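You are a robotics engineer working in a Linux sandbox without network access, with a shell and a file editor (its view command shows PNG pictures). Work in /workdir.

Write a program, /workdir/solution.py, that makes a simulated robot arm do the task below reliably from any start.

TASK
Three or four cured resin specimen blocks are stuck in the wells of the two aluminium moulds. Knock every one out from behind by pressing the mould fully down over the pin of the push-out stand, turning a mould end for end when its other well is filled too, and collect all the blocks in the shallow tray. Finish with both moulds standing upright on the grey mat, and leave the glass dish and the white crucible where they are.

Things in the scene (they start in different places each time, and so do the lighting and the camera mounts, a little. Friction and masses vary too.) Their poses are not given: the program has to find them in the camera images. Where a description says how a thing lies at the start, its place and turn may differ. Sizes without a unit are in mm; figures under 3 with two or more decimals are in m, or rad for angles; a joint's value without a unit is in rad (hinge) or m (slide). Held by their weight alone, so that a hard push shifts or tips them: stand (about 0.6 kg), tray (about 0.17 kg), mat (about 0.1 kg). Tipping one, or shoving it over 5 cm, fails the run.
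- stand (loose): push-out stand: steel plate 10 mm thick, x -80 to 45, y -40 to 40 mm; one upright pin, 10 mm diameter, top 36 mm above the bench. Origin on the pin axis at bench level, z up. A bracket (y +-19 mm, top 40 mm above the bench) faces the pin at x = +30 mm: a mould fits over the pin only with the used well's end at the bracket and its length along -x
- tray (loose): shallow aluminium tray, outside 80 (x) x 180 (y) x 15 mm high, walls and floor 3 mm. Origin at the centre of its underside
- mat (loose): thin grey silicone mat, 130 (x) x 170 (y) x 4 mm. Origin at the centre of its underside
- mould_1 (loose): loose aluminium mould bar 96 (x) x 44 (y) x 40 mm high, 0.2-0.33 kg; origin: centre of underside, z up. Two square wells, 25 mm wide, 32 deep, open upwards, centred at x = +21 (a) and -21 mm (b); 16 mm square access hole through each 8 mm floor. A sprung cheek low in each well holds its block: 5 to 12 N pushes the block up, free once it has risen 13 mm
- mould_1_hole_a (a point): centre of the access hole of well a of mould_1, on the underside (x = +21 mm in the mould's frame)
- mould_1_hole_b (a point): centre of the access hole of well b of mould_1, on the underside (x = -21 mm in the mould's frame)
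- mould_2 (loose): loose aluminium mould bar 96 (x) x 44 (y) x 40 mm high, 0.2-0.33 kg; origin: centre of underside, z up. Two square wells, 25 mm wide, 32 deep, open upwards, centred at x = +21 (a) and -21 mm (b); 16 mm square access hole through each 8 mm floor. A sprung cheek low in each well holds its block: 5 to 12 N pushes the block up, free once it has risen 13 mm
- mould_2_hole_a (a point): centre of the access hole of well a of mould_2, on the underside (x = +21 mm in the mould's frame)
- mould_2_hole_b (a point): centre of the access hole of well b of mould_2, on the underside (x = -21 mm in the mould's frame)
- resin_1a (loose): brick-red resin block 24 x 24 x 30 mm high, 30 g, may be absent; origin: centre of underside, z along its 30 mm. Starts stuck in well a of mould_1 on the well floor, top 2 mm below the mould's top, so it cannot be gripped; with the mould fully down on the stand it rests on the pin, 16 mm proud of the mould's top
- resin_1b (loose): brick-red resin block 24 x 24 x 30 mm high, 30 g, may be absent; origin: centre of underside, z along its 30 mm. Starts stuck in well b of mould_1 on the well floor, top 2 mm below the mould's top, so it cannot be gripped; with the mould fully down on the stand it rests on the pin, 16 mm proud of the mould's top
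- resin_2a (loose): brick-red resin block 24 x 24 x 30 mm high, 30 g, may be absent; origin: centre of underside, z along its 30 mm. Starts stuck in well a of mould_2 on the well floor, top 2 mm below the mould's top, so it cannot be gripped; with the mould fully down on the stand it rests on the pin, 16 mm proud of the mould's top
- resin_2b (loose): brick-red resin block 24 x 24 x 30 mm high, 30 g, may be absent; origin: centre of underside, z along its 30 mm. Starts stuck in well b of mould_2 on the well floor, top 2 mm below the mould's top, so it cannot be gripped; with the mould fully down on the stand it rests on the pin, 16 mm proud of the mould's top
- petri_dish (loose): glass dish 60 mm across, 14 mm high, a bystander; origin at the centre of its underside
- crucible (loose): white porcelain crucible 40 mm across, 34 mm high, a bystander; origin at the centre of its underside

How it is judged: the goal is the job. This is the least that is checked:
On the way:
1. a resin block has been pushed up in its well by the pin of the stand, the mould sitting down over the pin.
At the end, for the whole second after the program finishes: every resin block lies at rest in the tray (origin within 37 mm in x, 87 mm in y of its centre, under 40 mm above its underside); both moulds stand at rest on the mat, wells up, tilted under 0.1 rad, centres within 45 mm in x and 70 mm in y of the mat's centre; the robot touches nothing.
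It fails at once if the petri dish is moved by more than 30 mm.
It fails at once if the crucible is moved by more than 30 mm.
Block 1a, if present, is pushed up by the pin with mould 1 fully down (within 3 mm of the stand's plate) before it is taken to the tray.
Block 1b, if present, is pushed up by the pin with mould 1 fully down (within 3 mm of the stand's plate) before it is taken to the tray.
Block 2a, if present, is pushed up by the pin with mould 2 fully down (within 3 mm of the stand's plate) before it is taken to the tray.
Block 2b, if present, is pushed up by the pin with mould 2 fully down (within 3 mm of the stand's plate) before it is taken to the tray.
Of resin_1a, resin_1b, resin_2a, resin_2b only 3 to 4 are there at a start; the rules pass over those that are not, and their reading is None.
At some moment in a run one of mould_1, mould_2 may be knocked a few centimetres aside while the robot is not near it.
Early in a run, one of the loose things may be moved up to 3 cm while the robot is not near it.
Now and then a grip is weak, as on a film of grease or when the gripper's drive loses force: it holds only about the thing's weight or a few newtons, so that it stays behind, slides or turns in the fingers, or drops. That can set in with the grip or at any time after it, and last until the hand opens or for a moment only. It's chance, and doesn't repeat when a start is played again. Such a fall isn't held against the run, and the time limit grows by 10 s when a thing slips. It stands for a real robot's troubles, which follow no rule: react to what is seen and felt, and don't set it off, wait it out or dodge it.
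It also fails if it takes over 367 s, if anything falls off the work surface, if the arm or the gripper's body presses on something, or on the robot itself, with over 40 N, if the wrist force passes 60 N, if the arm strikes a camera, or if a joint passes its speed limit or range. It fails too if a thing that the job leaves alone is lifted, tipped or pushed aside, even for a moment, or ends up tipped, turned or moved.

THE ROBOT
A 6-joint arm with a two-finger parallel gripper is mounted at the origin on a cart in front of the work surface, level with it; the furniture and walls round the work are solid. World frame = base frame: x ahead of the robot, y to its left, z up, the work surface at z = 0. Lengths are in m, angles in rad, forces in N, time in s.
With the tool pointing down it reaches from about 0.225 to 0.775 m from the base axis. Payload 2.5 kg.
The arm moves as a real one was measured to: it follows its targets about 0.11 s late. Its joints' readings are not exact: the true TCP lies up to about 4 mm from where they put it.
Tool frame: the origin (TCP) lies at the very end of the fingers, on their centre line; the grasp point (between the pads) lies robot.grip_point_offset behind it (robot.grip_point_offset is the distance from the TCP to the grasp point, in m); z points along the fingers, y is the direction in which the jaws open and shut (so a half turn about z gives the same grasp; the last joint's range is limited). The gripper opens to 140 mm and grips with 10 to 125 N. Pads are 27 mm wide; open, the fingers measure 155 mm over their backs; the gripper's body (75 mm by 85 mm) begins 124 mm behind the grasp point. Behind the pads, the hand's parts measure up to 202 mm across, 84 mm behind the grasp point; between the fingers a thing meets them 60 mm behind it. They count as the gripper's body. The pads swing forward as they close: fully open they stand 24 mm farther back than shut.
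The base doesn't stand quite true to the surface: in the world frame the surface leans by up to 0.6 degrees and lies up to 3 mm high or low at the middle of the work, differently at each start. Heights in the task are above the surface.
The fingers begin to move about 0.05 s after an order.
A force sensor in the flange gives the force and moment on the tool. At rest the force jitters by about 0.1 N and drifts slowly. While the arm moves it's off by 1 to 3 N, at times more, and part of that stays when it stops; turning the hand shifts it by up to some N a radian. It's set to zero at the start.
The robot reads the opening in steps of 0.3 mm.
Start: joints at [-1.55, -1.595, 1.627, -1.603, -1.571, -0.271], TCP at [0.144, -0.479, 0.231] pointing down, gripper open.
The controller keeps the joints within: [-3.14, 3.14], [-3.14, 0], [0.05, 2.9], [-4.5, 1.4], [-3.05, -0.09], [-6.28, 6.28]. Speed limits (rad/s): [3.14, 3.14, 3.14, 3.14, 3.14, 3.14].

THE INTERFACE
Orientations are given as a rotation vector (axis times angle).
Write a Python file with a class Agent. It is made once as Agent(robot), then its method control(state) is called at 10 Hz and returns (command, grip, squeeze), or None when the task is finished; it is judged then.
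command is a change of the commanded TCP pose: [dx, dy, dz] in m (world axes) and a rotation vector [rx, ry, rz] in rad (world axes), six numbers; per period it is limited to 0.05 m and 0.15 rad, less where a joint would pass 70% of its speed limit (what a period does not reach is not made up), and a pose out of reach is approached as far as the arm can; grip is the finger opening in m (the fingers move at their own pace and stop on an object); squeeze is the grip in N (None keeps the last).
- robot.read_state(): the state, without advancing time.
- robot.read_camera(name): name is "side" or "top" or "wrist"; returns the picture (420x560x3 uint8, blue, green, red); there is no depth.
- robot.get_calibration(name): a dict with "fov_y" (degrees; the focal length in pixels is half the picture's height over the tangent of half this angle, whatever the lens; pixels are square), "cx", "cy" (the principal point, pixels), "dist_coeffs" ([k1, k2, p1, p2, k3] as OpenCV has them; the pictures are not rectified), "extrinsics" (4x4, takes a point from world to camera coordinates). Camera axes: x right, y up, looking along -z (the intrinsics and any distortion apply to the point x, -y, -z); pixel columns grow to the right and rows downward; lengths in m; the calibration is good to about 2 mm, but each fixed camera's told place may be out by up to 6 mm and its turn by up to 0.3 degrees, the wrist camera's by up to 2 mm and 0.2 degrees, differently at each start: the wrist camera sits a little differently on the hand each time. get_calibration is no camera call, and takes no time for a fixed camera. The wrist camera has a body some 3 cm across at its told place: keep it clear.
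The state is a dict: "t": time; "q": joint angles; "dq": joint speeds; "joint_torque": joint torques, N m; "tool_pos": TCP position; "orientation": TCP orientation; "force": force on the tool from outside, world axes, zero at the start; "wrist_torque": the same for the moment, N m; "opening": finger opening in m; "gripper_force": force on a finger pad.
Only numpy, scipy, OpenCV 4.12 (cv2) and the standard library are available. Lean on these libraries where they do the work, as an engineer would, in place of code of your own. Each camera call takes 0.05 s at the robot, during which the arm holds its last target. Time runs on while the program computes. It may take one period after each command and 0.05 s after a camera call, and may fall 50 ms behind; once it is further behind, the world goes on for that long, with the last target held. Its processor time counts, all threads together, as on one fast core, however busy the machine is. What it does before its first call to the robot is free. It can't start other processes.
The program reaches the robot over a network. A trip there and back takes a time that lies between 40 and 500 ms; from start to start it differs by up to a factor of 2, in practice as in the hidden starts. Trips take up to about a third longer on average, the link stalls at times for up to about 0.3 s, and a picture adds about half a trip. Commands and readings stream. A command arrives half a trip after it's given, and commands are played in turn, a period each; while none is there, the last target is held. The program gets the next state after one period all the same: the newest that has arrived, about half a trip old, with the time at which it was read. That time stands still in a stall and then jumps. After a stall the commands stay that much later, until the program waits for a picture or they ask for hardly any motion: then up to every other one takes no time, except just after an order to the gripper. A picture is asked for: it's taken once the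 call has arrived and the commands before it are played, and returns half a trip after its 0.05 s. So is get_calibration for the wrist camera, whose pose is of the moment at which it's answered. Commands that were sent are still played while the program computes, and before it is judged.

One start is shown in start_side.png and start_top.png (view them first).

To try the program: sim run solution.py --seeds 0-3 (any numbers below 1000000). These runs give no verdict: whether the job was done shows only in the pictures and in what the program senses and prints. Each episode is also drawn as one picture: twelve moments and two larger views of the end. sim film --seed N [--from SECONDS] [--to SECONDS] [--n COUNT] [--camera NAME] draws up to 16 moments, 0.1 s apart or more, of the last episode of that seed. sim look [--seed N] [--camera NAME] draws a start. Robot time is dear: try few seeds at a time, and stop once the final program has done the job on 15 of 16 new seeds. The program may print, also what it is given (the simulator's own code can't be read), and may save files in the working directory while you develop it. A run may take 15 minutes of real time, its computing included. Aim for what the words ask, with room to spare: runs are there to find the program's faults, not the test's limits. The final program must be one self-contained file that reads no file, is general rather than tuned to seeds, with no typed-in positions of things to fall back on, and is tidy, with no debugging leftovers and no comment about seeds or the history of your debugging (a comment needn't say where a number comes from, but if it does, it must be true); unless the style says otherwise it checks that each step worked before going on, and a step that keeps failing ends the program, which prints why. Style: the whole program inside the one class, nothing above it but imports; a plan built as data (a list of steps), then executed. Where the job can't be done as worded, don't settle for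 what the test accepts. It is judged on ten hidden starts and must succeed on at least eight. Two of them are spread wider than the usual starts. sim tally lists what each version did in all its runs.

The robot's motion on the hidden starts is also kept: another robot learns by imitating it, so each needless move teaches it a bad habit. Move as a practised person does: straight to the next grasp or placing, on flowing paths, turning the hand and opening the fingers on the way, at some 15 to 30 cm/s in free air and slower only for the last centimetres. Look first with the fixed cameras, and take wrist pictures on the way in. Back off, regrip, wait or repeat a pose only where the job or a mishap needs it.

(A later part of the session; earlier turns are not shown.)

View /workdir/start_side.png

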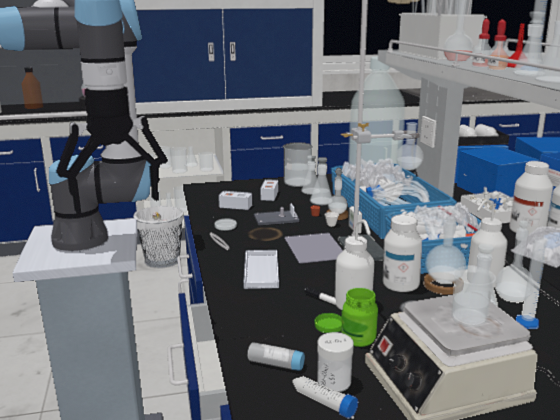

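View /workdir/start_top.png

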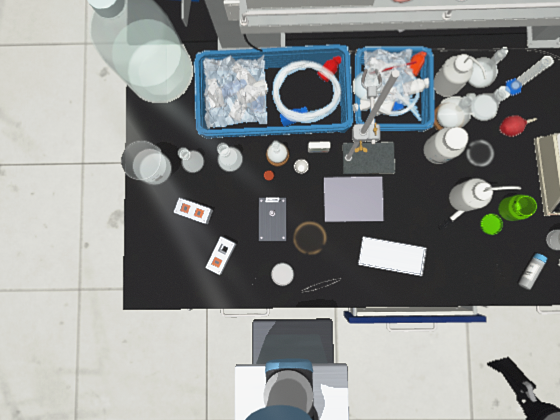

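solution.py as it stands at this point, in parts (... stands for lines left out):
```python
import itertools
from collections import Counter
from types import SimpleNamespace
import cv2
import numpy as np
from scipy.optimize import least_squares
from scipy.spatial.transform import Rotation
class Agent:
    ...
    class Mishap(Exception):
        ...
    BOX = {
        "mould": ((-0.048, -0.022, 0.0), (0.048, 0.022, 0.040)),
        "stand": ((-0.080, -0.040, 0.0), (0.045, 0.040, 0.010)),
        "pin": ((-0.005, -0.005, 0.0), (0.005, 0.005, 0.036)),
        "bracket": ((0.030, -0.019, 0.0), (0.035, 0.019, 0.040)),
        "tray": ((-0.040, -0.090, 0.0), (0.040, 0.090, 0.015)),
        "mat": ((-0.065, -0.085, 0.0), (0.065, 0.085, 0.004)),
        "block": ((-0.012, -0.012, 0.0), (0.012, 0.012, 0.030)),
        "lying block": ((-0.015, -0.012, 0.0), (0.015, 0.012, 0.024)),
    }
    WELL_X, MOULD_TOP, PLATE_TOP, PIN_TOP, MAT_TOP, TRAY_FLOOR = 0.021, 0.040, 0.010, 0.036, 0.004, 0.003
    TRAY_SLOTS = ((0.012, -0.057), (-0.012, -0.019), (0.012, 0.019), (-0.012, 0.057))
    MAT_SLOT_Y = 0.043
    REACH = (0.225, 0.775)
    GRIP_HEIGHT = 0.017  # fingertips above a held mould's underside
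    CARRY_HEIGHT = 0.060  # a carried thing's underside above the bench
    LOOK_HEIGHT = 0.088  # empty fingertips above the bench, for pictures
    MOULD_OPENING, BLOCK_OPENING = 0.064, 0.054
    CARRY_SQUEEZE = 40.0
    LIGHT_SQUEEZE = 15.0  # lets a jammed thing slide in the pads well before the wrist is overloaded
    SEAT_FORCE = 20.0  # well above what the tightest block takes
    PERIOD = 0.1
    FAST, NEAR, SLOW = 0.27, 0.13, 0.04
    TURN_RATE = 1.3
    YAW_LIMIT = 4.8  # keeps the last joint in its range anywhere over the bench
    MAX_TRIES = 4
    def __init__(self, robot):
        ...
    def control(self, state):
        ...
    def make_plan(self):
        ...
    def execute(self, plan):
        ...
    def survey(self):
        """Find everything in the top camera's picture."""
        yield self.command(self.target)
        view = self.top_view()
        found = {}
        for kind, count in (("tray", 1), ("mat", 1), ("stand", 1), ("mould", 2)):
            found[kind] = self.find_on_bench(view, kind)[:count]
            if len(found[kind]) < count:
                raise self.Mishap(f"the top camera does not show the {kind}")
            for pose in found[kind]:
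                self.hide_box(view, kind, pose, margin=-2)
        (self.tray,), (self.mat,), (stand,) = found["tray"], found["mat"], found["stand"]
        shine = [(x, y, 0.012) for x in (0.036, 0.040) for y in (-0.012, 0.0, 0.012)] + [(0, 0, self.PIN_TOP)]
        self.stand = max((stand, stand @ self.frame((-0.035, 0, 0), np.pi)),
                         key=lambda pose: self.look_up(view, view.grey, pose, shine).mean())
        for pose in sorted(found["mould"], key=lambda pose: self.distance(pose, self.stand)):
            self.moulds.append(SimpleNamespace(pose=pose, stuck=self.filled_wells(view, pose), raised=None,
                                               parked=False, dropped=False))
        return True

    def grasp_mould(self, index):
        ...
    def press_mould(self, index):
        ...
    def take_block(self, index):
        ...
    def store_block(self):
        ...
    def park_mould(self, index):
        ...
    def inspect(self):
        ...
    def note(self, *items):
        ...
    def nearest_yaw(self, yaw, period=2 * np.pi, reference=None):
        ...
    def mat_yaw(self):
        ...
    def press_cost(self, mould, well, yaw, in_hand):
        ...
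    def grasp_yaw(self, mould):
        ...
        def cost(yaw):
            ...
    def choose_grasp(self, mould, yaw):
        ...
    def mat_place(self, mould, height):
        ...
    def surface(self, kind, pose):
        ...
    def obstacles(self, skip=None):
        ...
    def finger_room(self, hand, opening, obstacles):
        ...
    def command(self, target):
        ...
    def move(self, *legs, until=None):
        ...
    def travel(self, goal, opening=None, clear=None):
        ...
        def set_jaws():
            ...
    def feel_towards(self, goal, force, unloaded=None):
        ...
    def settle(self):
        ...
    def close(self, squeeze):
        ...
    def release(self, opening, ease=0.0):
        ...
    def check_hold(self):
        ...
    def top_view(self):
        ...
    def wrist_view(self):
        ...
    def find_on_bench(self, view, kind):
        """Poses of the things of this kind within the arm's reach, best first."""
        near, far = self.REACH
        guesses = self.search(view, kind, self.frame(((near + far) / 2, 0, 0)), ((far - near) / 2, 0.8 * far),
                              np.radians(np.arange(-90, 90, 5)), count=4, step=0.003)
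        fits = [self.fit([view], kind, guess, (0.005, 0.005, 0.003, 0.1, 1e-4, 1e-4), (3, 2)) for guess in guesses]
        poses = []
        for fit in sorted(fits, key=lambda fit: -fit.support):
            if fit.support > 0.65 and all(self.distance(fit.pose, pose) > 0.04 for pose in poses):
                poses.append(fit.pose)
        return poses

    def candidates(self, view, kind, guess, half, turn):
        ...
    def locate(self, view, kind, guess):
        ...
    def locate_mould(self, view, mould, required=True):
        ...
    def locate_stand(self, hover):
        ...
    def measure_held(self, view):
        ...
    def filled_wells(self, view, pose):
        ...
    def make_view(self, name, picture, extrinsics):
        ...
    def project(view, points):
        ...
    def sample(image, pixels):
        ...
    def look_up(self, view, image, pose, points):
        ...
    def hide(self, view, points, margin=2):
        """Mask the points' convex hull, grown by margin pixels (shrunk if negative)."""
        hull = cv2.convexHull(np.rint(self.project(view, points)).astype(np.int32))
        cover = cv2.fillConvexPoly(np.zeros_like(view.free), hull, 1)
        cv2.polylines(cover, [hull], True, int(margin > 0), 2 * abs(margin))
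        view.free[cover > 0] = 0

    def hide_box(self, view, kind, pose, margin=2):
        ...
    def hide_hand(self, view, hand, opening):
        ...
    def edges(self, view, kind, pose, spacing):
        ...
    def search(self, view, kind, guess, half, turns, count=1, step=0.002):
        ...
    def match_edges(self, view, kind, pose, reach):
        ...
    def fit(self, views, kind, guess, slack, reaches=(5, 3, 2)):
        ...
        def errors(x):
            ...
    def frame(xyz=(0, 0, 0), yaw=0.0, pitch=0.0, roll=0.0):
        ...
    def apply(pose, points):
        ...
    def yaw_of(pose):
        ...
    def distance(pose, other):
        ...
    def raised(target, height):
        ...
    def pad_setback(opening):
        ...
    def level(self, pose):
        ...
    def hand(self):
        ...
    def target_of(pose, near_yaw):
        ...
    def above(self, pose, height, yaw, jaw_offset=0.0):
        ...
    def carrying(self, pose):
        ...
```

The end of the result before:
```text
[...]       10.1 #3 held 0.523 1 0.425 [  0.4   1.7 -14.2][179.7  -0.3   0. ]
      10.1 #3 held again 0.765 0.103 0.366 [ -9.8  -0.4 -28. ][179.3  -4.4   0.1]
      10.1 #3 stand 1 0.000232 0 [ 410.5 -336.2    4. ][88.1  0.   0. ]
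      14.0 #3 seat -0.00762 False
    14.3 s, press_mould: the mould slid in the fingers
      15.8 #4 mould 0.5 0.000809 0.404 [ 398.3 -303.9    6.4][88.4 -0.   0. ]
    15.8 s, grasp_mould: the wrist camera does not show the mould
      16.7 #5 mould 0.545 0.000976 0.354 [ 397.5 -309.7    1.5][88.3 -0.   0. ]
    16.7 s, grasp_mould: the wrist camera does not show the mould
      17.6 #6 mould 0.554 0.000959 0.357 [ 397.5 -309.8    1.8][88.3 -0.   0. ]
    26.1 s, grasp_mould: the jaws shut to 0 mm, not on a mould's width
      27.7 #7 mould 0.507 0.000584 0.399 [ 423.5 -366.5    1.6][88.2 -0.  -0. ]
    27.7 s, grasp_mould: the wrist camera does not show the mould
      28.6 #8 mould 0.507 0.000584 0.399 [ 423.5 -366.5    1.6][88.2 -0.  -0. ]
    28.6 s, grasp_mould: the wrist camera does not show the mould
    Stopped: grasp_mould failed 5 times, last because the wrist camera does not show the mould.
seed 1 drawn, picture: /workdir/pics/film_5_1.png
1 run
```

```bash
cd /workdir; python3 - <<'E'
s=open('solution.py').read()
s=s.replace("self.hide_box(view, kind, pose, margin=-2)","self.hide_box(view, kind, pose, margin=1)")
s=s.replace('''grown by margin pixels (shrunk if negative)."""
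        hull = cv2.convexHull(np.rint(self.project(view, points)).astype(np.int32))
        cover = cv2.fillConvexPoly(np.zeros_like(view.free), hull, 1)
        cv2.polylines(cover, [hull], True, int(margin > 0), 2 * abs(margin))
        view.free[cover > 0] = 0
''','''grown by margin pixels."""
        hull = cv2.convexHull(np.rint(self.project(view, points)).astype(np.int32))
        cv2.fillConvexPoly(view.free, hull, 0)
        cv2.polylines(view.free, [hull], True, 0, 2 * margin)
''')
s=s.replace('''            if fit.support > 0.65 and all(self.distance(fit.pose, pose) > 0.04 for pose in poses):''','''            in_view = self.look_up(view, view.free, fit.pose, [np.mean(self.BOX[kind], axis=0)])[0]
            if fit.support > 0.65 and in_view and all(self.distance(fit.pose, pose) > 0.04 for pose in poses):''')
open('solution.py','w').write(s)
E
for s in $(seq 8 39); do sim look --seed $s --camera top >/dev/null; done; ls pics | wc -l
cat > dev/off.py <<'E'
import sys,pickle,time,glob;sys.path.insert(0,'/workdir')
from solution import *
np.set_printoptions(precision=1,suppress=True,linewidth=170)
def pr(T): return str(T[:3,3]*1000)+str(Rotation.from_matrix(T[:3,:3]).as_euler('ZYX',degrees=True))
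def load(tag,k):
    d=pickle.load(open(f'/workdir/dev/r{tag}/{k:03d}.pkl','rb'))
    a=Agent.__new__(Agent);a.calibration=d['cal'];a.held=None;a.jaw_offset=0;a.stored=[]
    for n in('state','stand','tray','mat','moulds','in_hand'):setattr(a,n,d[n])
    a.note=lambda *it:print(*[pr(i) if isinstance(i,np.ndarray) and i.shape==(4,4) else i for i in it])
    v=a.make_view(d['name'],d['picture'],d['ext'])
    if d['name']=='wrist': v.hand=a.hand();a.hide_hand(v,v.hand,a.state['opening'])
    return a,v
def draw(a,v,items,z=2):
    o=cv2.resize(v.colour.astype('u1'),None,fx=z,fy=z,interpolation=cv2.INTER_CUBIC)
    for k,T in items:
        for pts,n,outer in a.edges(v,k,T,3):
            px=a.project(v,a.apply(T,pts))
            for p,f in zip(px,a.sample(v.free,px[None])[0]): cv2.circle(o,tuple(np.rint((p+.5)*z-.5).astype(int)),1,((0,255,0) if outer else (255,0,255)) if f else (255,0,0),-1)
    return o
E
cat > dev/t3.py <<'E'
from off import *
outs=[]
for i in [*range(1,9),*range(11,43)]:
    a,v=load('35499',1);im=cv2.imread(f'pics/look_{i}.png');a.moulds=[]
    a.top_view=lambda:a.make_view('top',im,a.calibration['top']['extrinsics']);a.target=np.zeros(6);a.command=lambda t:0
    t=time.time()
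    try: list(a.survey())
    except Exception as e: print(i,repr(e));outs.append(cv2.resize(im[130:320,100:480],(380,190)));continue
    f=lambda T:'%4.0f %4.0f %4.0f'%(*T[:2,3]*1000,np.degrees(a.yaw_of(T)))
    print(i,'%.2f'%(time.time()-t),'S',f(a.stand),'T',f(a.tray),'M',f(a.mat),*[(f(m.pose),m.stuck) for m in a.moulds],'%.0f'%(1000*a.distance(a.moulds[0].pose,a.moulds[1].pose)))
    o=draw(a,a.top_view(),[('stand',a.stand),('tray',a.tray),('mat',a.mat)]+[('mould',m.pose) for m in a.moulds]);outs.append(cv2.resize(o[260:640,200:960],(380,190),interpolation=cv2.INTER_AREA))
cv2.imwrite('m.png',np.vstack([np.hstack(outs[i:i+5]) for i in range(0,40,5)]))
a,v=load('35499',3);b=a.fit([v],'mould',v.hand@a.in_hand,(0.003, 0.002, 0.002, 0.01, 0.01, 0.003))
cv2.imwrite('m2.png',draw(a,v,[('mould',b.pose)],5)[700:1700,1100:1900])
E
PYTHONPATH=dev python3 dev/t3.py
```

View /workdir/m.png

View /workdir/m2.png

```text
47
Traceback (most recent call last):
  File "/workdir/dev/t3.py", line 1, in <module>
    from off import *
  File "/workdir/dev/off.py", line 2, in <module>
    from solution import *
  File "/workdir/solution.py", line 5, in <module>
    import cv2
ModuleNotFoundError: No module named 'cv2'
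```

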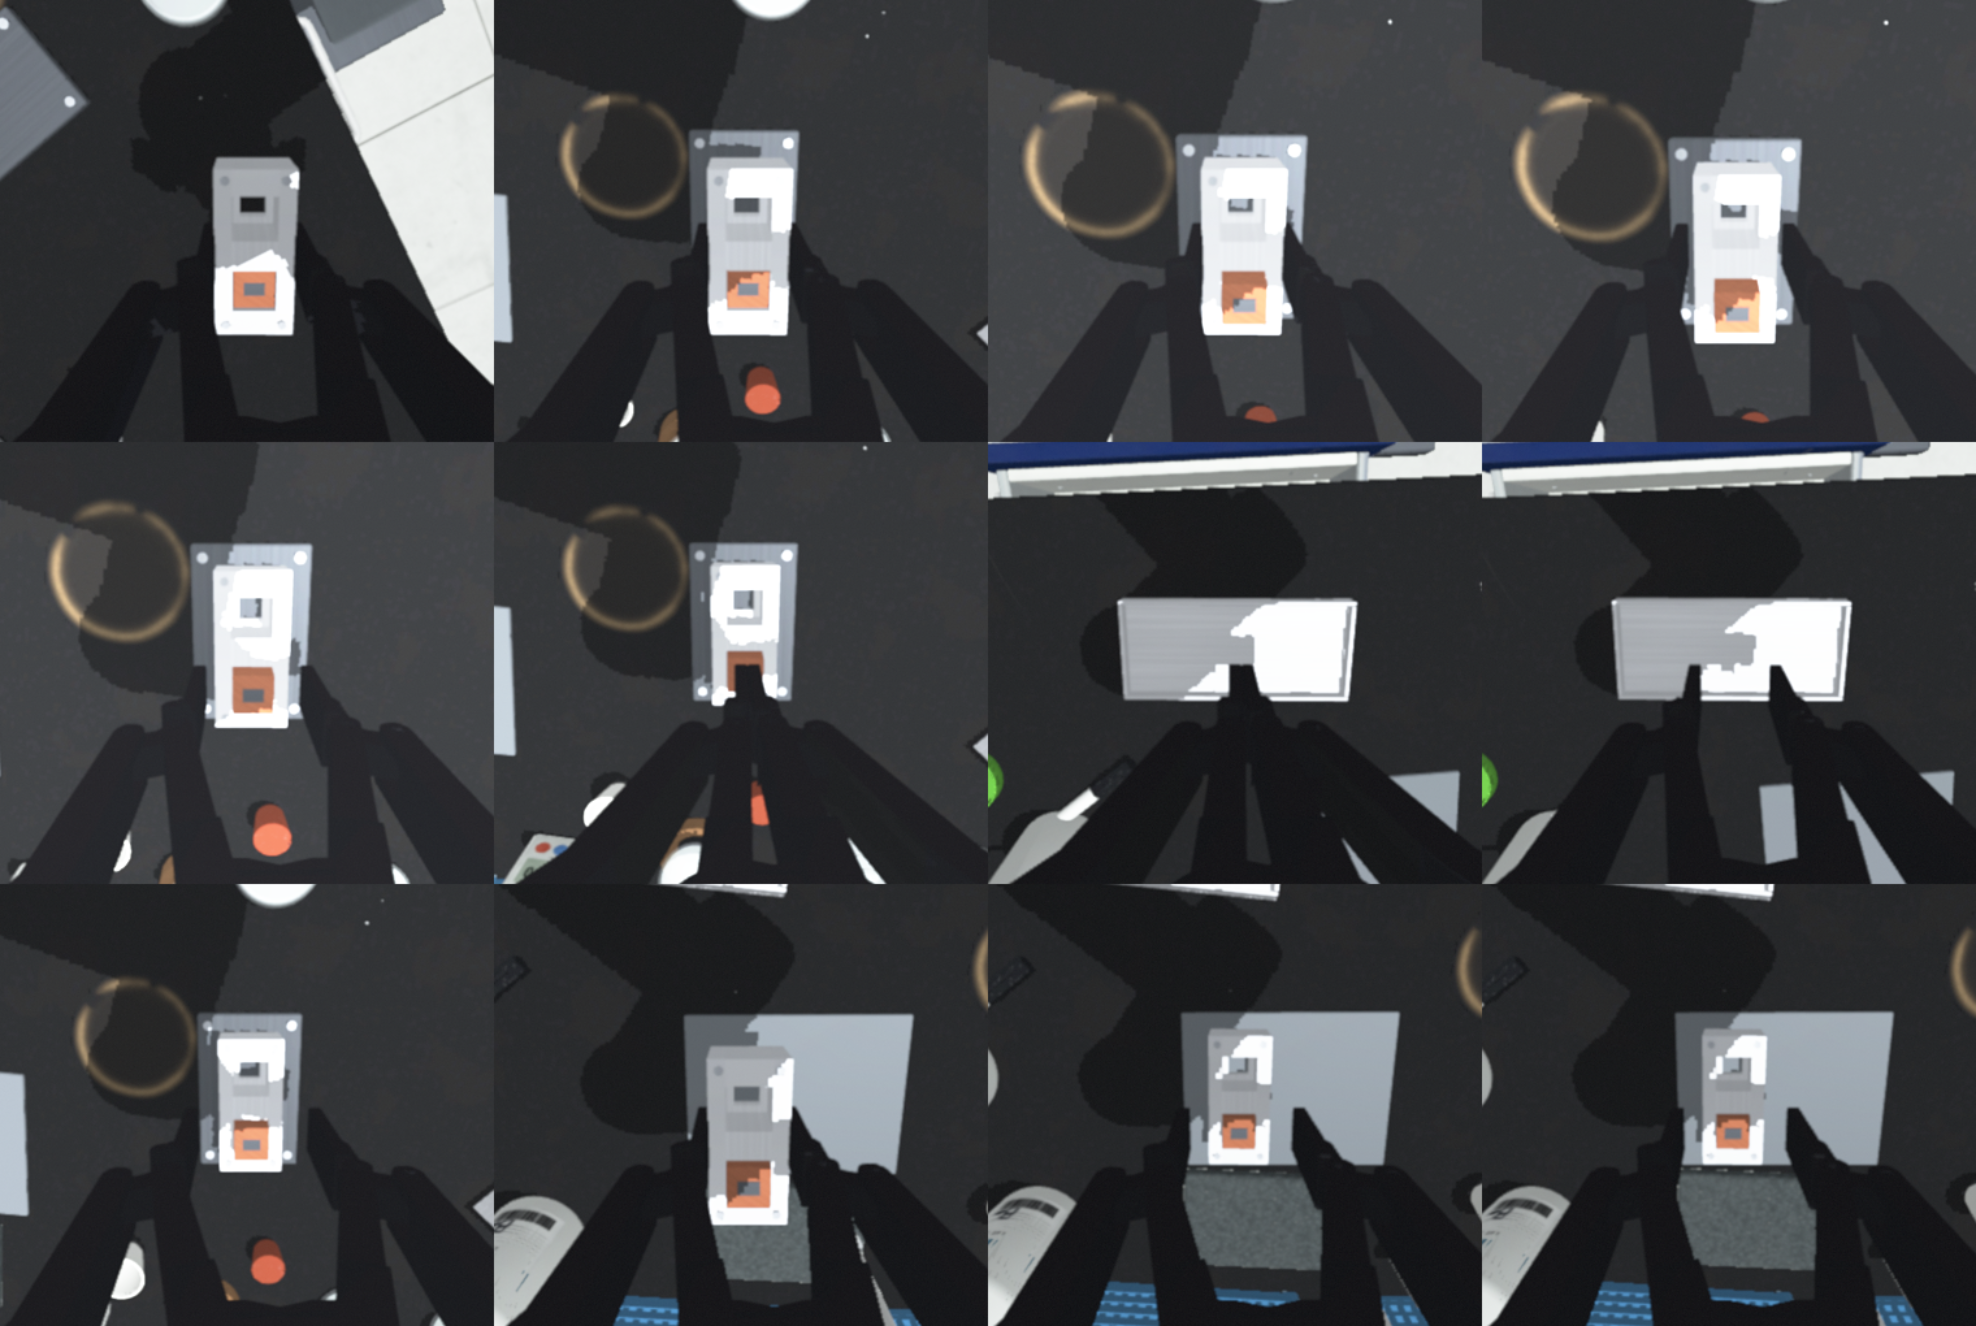

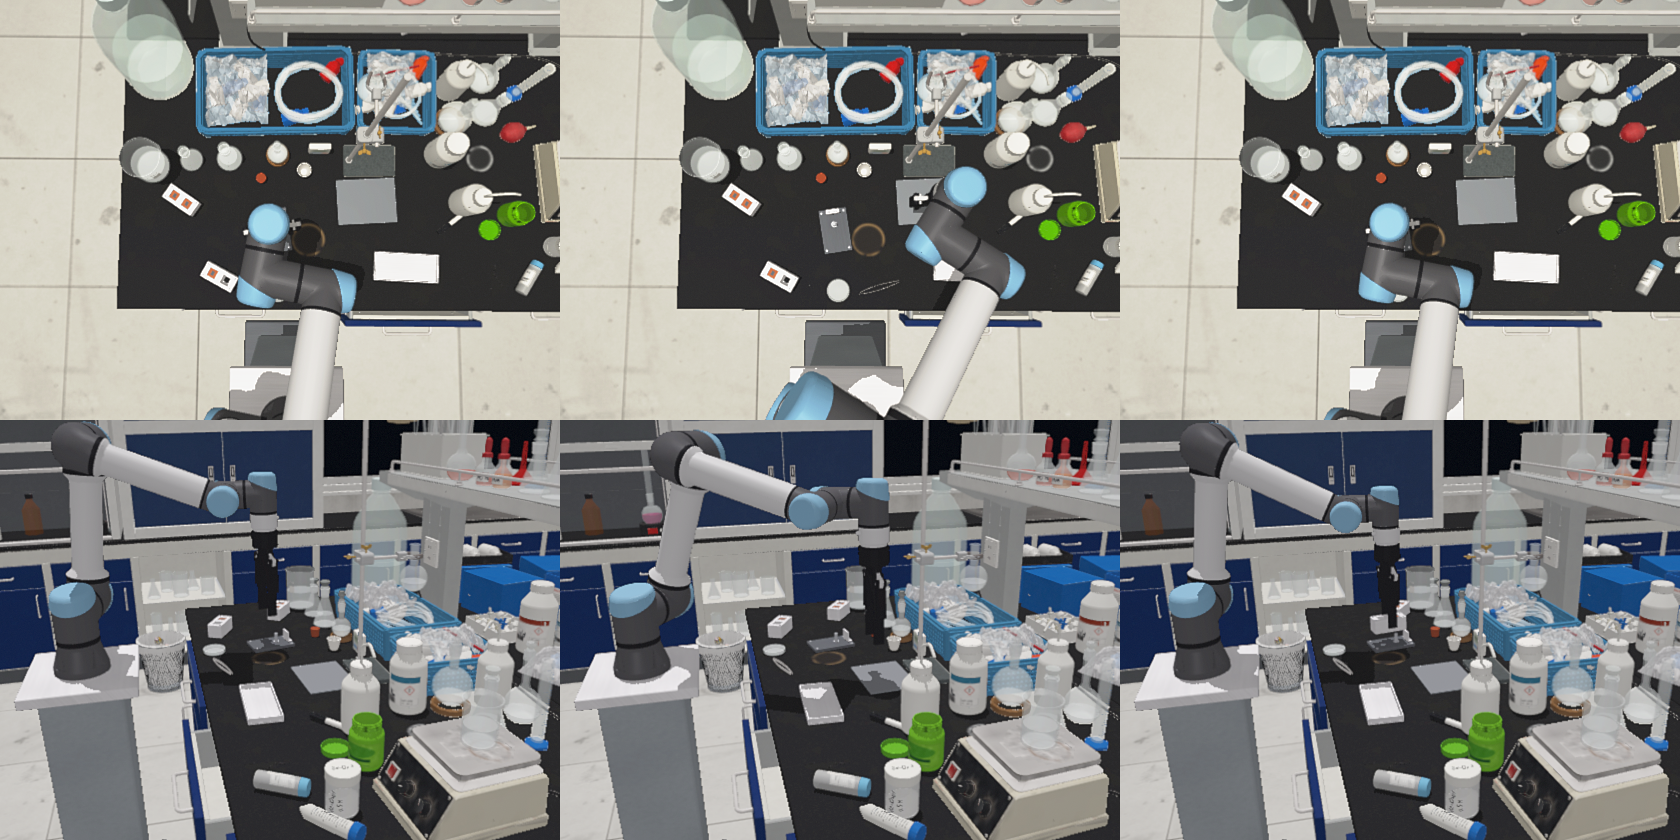

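```bash
cd /workdir; python3 dev/t3.py
```

View /workdir/m.png

View /workdir/m2.png

```text
1 Mishap('the top camera does not show the mould')
2 0.31 S  562  -61   12 T  406 -321   -1 M  622 -241    1 (' 588  208   44', [1, -1]) (' 519  309  -77', [1, -1]) 123
3 Mishap('the top camera does not show the mould')
4 Mishap('the top camera does not show the mould')
5 0.31 S  513   61    2 T  379 -372   -7 M  556 -211    0 (' 566  199  -85', [-1]) (' 439  425   46', [1, -1]) 260
6 Mishap('the top camera does not show the mat')
7 Mishap('the top camera does not show the stand')
8 Mishap('the top camera does not show the mould')
11 Mishap('the top camera does not show the mould')
12 0.32 S  612   53   20 T  443 -281    8 M  577 -143   -7 (' 516  152  -72', [1, -1]) (' 446  318    4', [-1]) 180
13 Mishap('the top camera does not show the mat')
14 0.29 S  543  -19    3 T  399 -355   -1 M  572 -253    2 (' 579   78    2', [1]) (' 516  230  -45', [1, -1]) 165
15 Mishap('the top camera does not show the mat')
16 Mishap('the top camera does not show the mould')
17 Mishap('the top camera does not show the mould')
18 0.30 S  474  -60  -38 T  396 -409   -4 M  601 -217    3 (' 564  103  -69', [-1]) (' 397  433   -2', [1, -1]) 370
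19 Mishap('the top camera does not show the mould')
20 Mishap('the top camera does not show the mould')
21 Mishap('the top camera does not show the mat')
22 Mishap('the top camera does not show the mat')
23 Mishap('the top camera does not show the mould')
24 Mishap('the top camera does not show the mat')
25 Mishap('the top camera does not show the stand')
26 Mishap('the top camera does not show the mat')
27 Mishap('the top camera does not show the mould')
28 Mishap('the top camera does not show the mat')
29 0.31 S  513   74    5 T  399 -294   -8 M  595 -237   -3 (' 578  343  -36', [1, -1]) (' 403  396  -23', [1, -1]) 183
30 Mishap('the top camera does not show the mat')
31 Mishap('the top camera does not show the mould')
32 Mishap('the top camera does not show the mould')
33 Mishap('the top camera does not show the stand')
34 Mishap('the top camera does not show the mat')
35 Mishap('the top camera does not show the mould')
36 0.34 S  496  -69  -11 T  389 -412    0 M  551 -266   -6 (' 371  211  -29', [1, -1]) (' 585  264   84', [-1]) 220
37 0.35 S  470    4  -14 T  438 -333   10 M  619 -206    3 (' 572  114   61', [1, -1]) (' 407  387  -19', [-1]) 319
38 0.33 S  493  -77    8 T  389 -297   -5 M  538 -269   -4 (' 543  164   80', [1, -1]) (' 453  216   77', [1, -1]) 104
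39 Mishap('the top camera does not show the mould')
40 Mishap('the top camera does not show the mould')
41 Mishap('the top camera does not show the mould')
42 0.35 S  491  -71  -24 T  415 -422   -8 M  607 -288   -1 (' 580  235  -78', [-1]) (' 444  257   82', [1, -1]) 138
```

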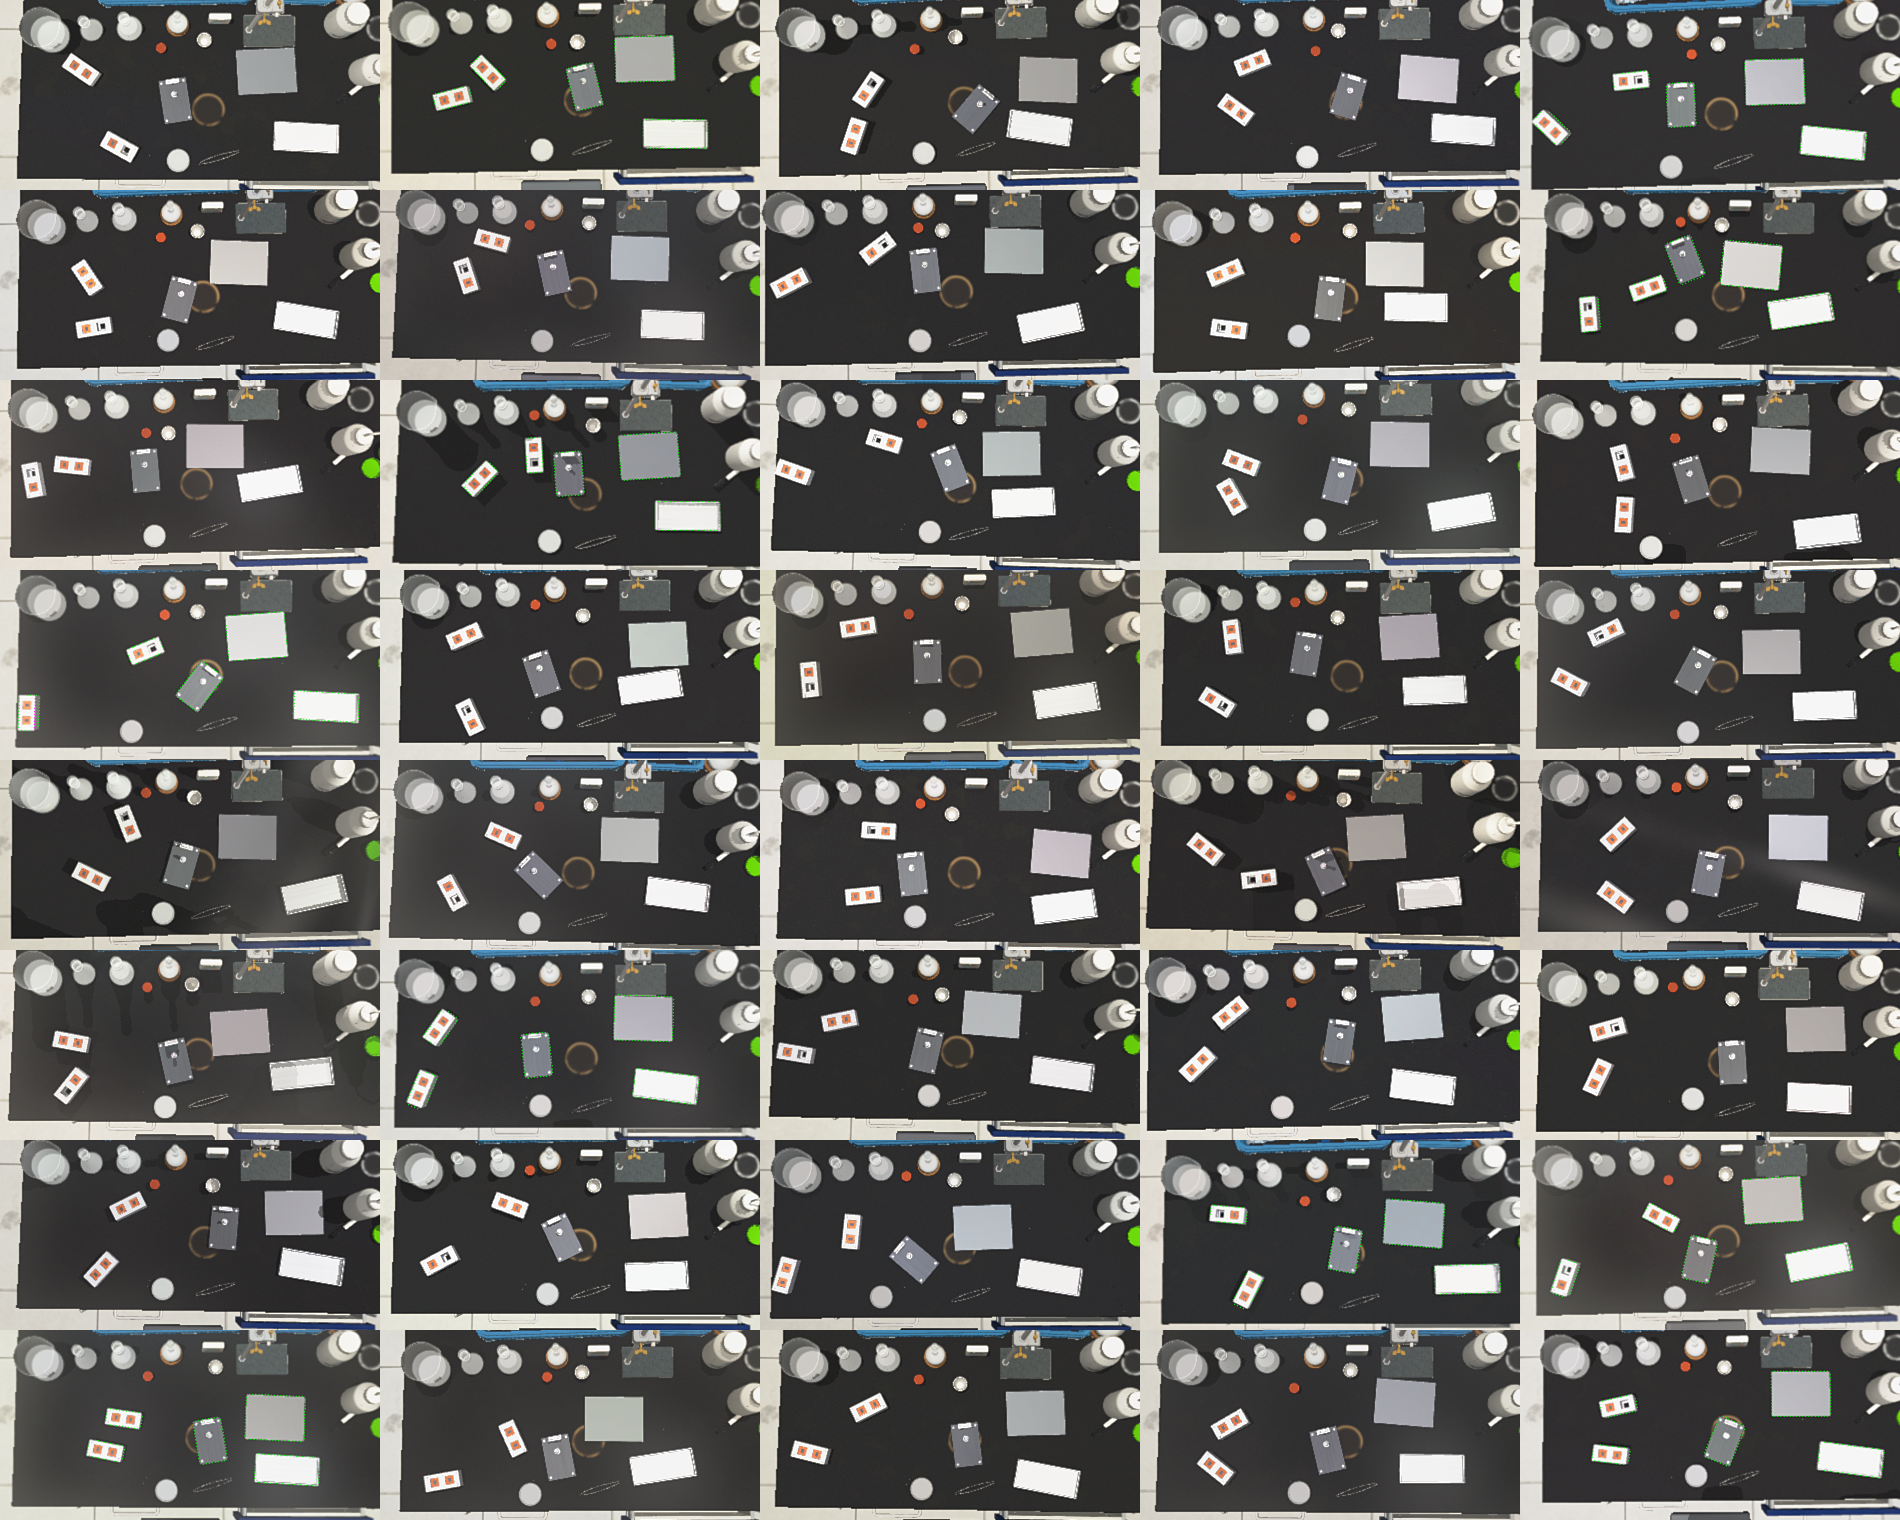

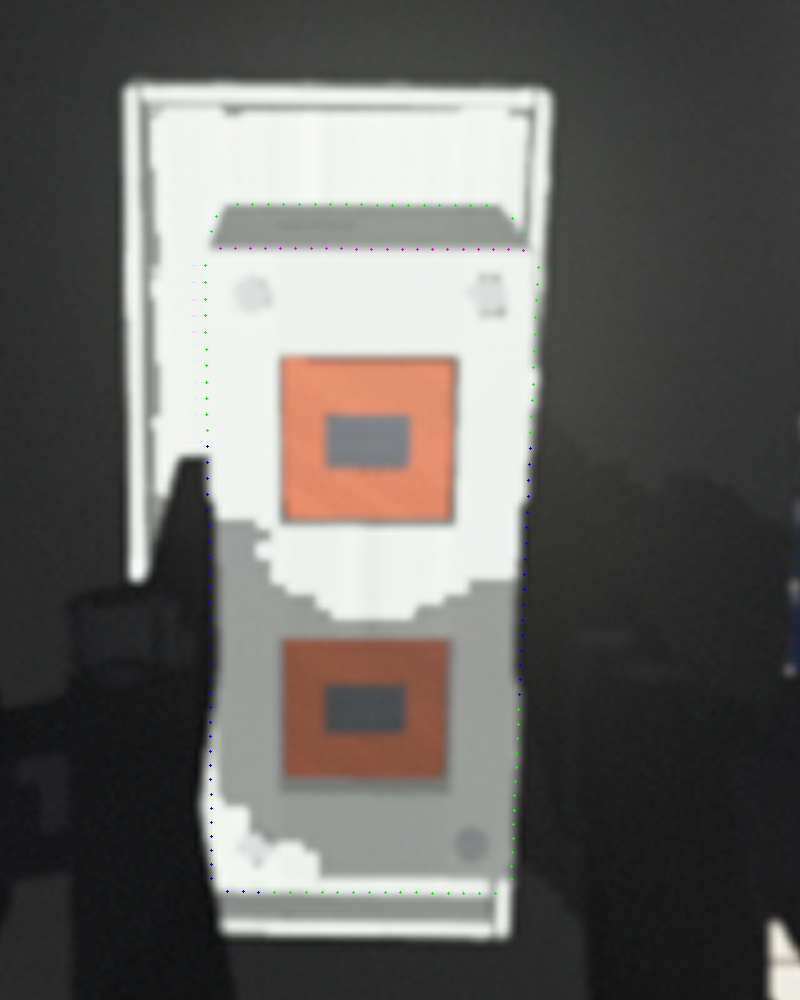

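```bash
cd /workdir; cat > dev/t4.py <<'E'
from off import *
a,v=load('35499',1);print(a.calibration['top'])
im,c,st=pickle.load(open('dev/p0_top.pkl','rb'));a.calibration['top']=c
v=a.make_view('top',im,c['extrinsics'])
def go(v,kind):
  gs=a.search(v,kind,a.frame((.5,0,0)),(.275,.62),np.radians(np.arange(-90,90,5)),4,.003)
  for g in gs:
    f=a.fit([v],kind,g,(0.005, 0.005, 0.003, 0.1, 1e-4, 1e-4), (3, 2));print(kind,pr(g),pr(f.pose),f.support)
go(v,'mould')
a,v=load('35499',1)
for i,k in((1,'mould'),(6,'mat'),(7,'stand'),(16,'mould')): print(i);go(a.make_view('top',cv2.imread(f'pics/look_{i}.png'),a.calibration['top']['extrinsics']),k)
E
python3 dev/t4.py
```

```text
{'fov_y': 48.3782896803066, 'cx': 283.54994636505353, 'cy': 209.38595927444598, 'dist_coeffs': array([0., 0., 0., 0., 0.]), 'extrinsics': array([[-0. , -1. ,  0. ,  0. ],
       [ 1. , -0. ,  0.1, -0.6],
       [-0.1,  0. ,  1. , -1.3],
       [ 0. ,  0. ,  0. ,  1. ]])}
mould [407. 189.   0.][60.  0.  0.] [408.2 192.4  -0.2][61.1 -0.   0. ] 1.0
mould [626. 306.   0.][55.  0.  0.] [625.7 304.   -0.2][55.8 -0.   0. ] 1.0
mould [296. -30.   0.][-90.   0.   0.] [291.8 -29.4   0.2][-89.8  -0.   -0. ] 0.35714285714285715
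mould [ 743. -180.    0.][0. 0. 0.] [ 745.4 -185.     0.3][ 0.1 -0.  -0. ] 0.4878048780487805
1
mould [377. 177.   0.][60.  0.  0.] [378.5 179.1  -0.1][60. -0.  0.] 0.6428571428571429
mould [599. 282.   0.][55.  0.  0.] [597.9 282.9  -0.2][54.6 -0.   0. ] 1.0
mould [260. -42.   0.][-90.   0.   0.] [257.4 -41.7   0.1][-91.1  -0.   -0. ] 0.35714285714285715
mould [ 704. -198.    0.][0. 0. 0.] [ 706.1 -204.     0.4][-1. -0. -0.] 0.5365853658536586
6
mat [ 584. -168.   -0.][-5.  0.  0.] [ 585.  -167.7   -0.8][-3.1  0.   0. ] 0.5106382978723404
mat [ 389. -345.    0.][-10.   0.   0.] [ 392.1 -345.1    0.1][-10.5   0.   -0. ] 0.5510204081632653
mat [ 437. -354.    0.][-10.   0.   0.] [ 440.5 -354.     0.2][-10.4   0.   -0. ] 0.5612244897959183
mat [470. -39.   0.][-15.   0.   0.] [472.  -38.1   0. ][-15.9   0.   -0. ] 0.3979591836734694
7
stand [574.7  27.    0. ][10.  0.  0.] [575.8  26.1  -0.5][10.7 -0.  -0. ] 0.578125
stand [ 403.  -324.6    0. ][85.  0.  0.] [ 401.9 -323.9    0. ][86.8  0.   0. ] 0.8125
stand [ 403.  -267.6    0. ][85.  0.  0.] [ 405.4 -269.1    0.1][86.5 -0.  -0. ] 0.8125
stand [ 613.9 -184.5   -0. ][-5.  0.  0.] [ 613.9 -183.9    0.4][-2.9  0.   0. ] 0.6875
16
mould [560. 228.   0.][65.  0.  0.] [560.3 225.7  -0.3][67.9 -0.   0. ] 0.8571428571428571
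mould [461. 255.   0.][30.  0.  0.] [463.2 258.4  -0. ][29.3 -0.   0. ] 0.6428571428571429
mould [ 734. -297.    0.][0. 0. 0.] [ 736.2 -291.9   -0.3][ 0.6 -0.  -0. ] 0.3902439024390244
mould [524. -39.   0.][-10.   0.   0.] [520.8 -37.5  -0.1][-14.4  -0.    0. ] 0.5238095238095238
```

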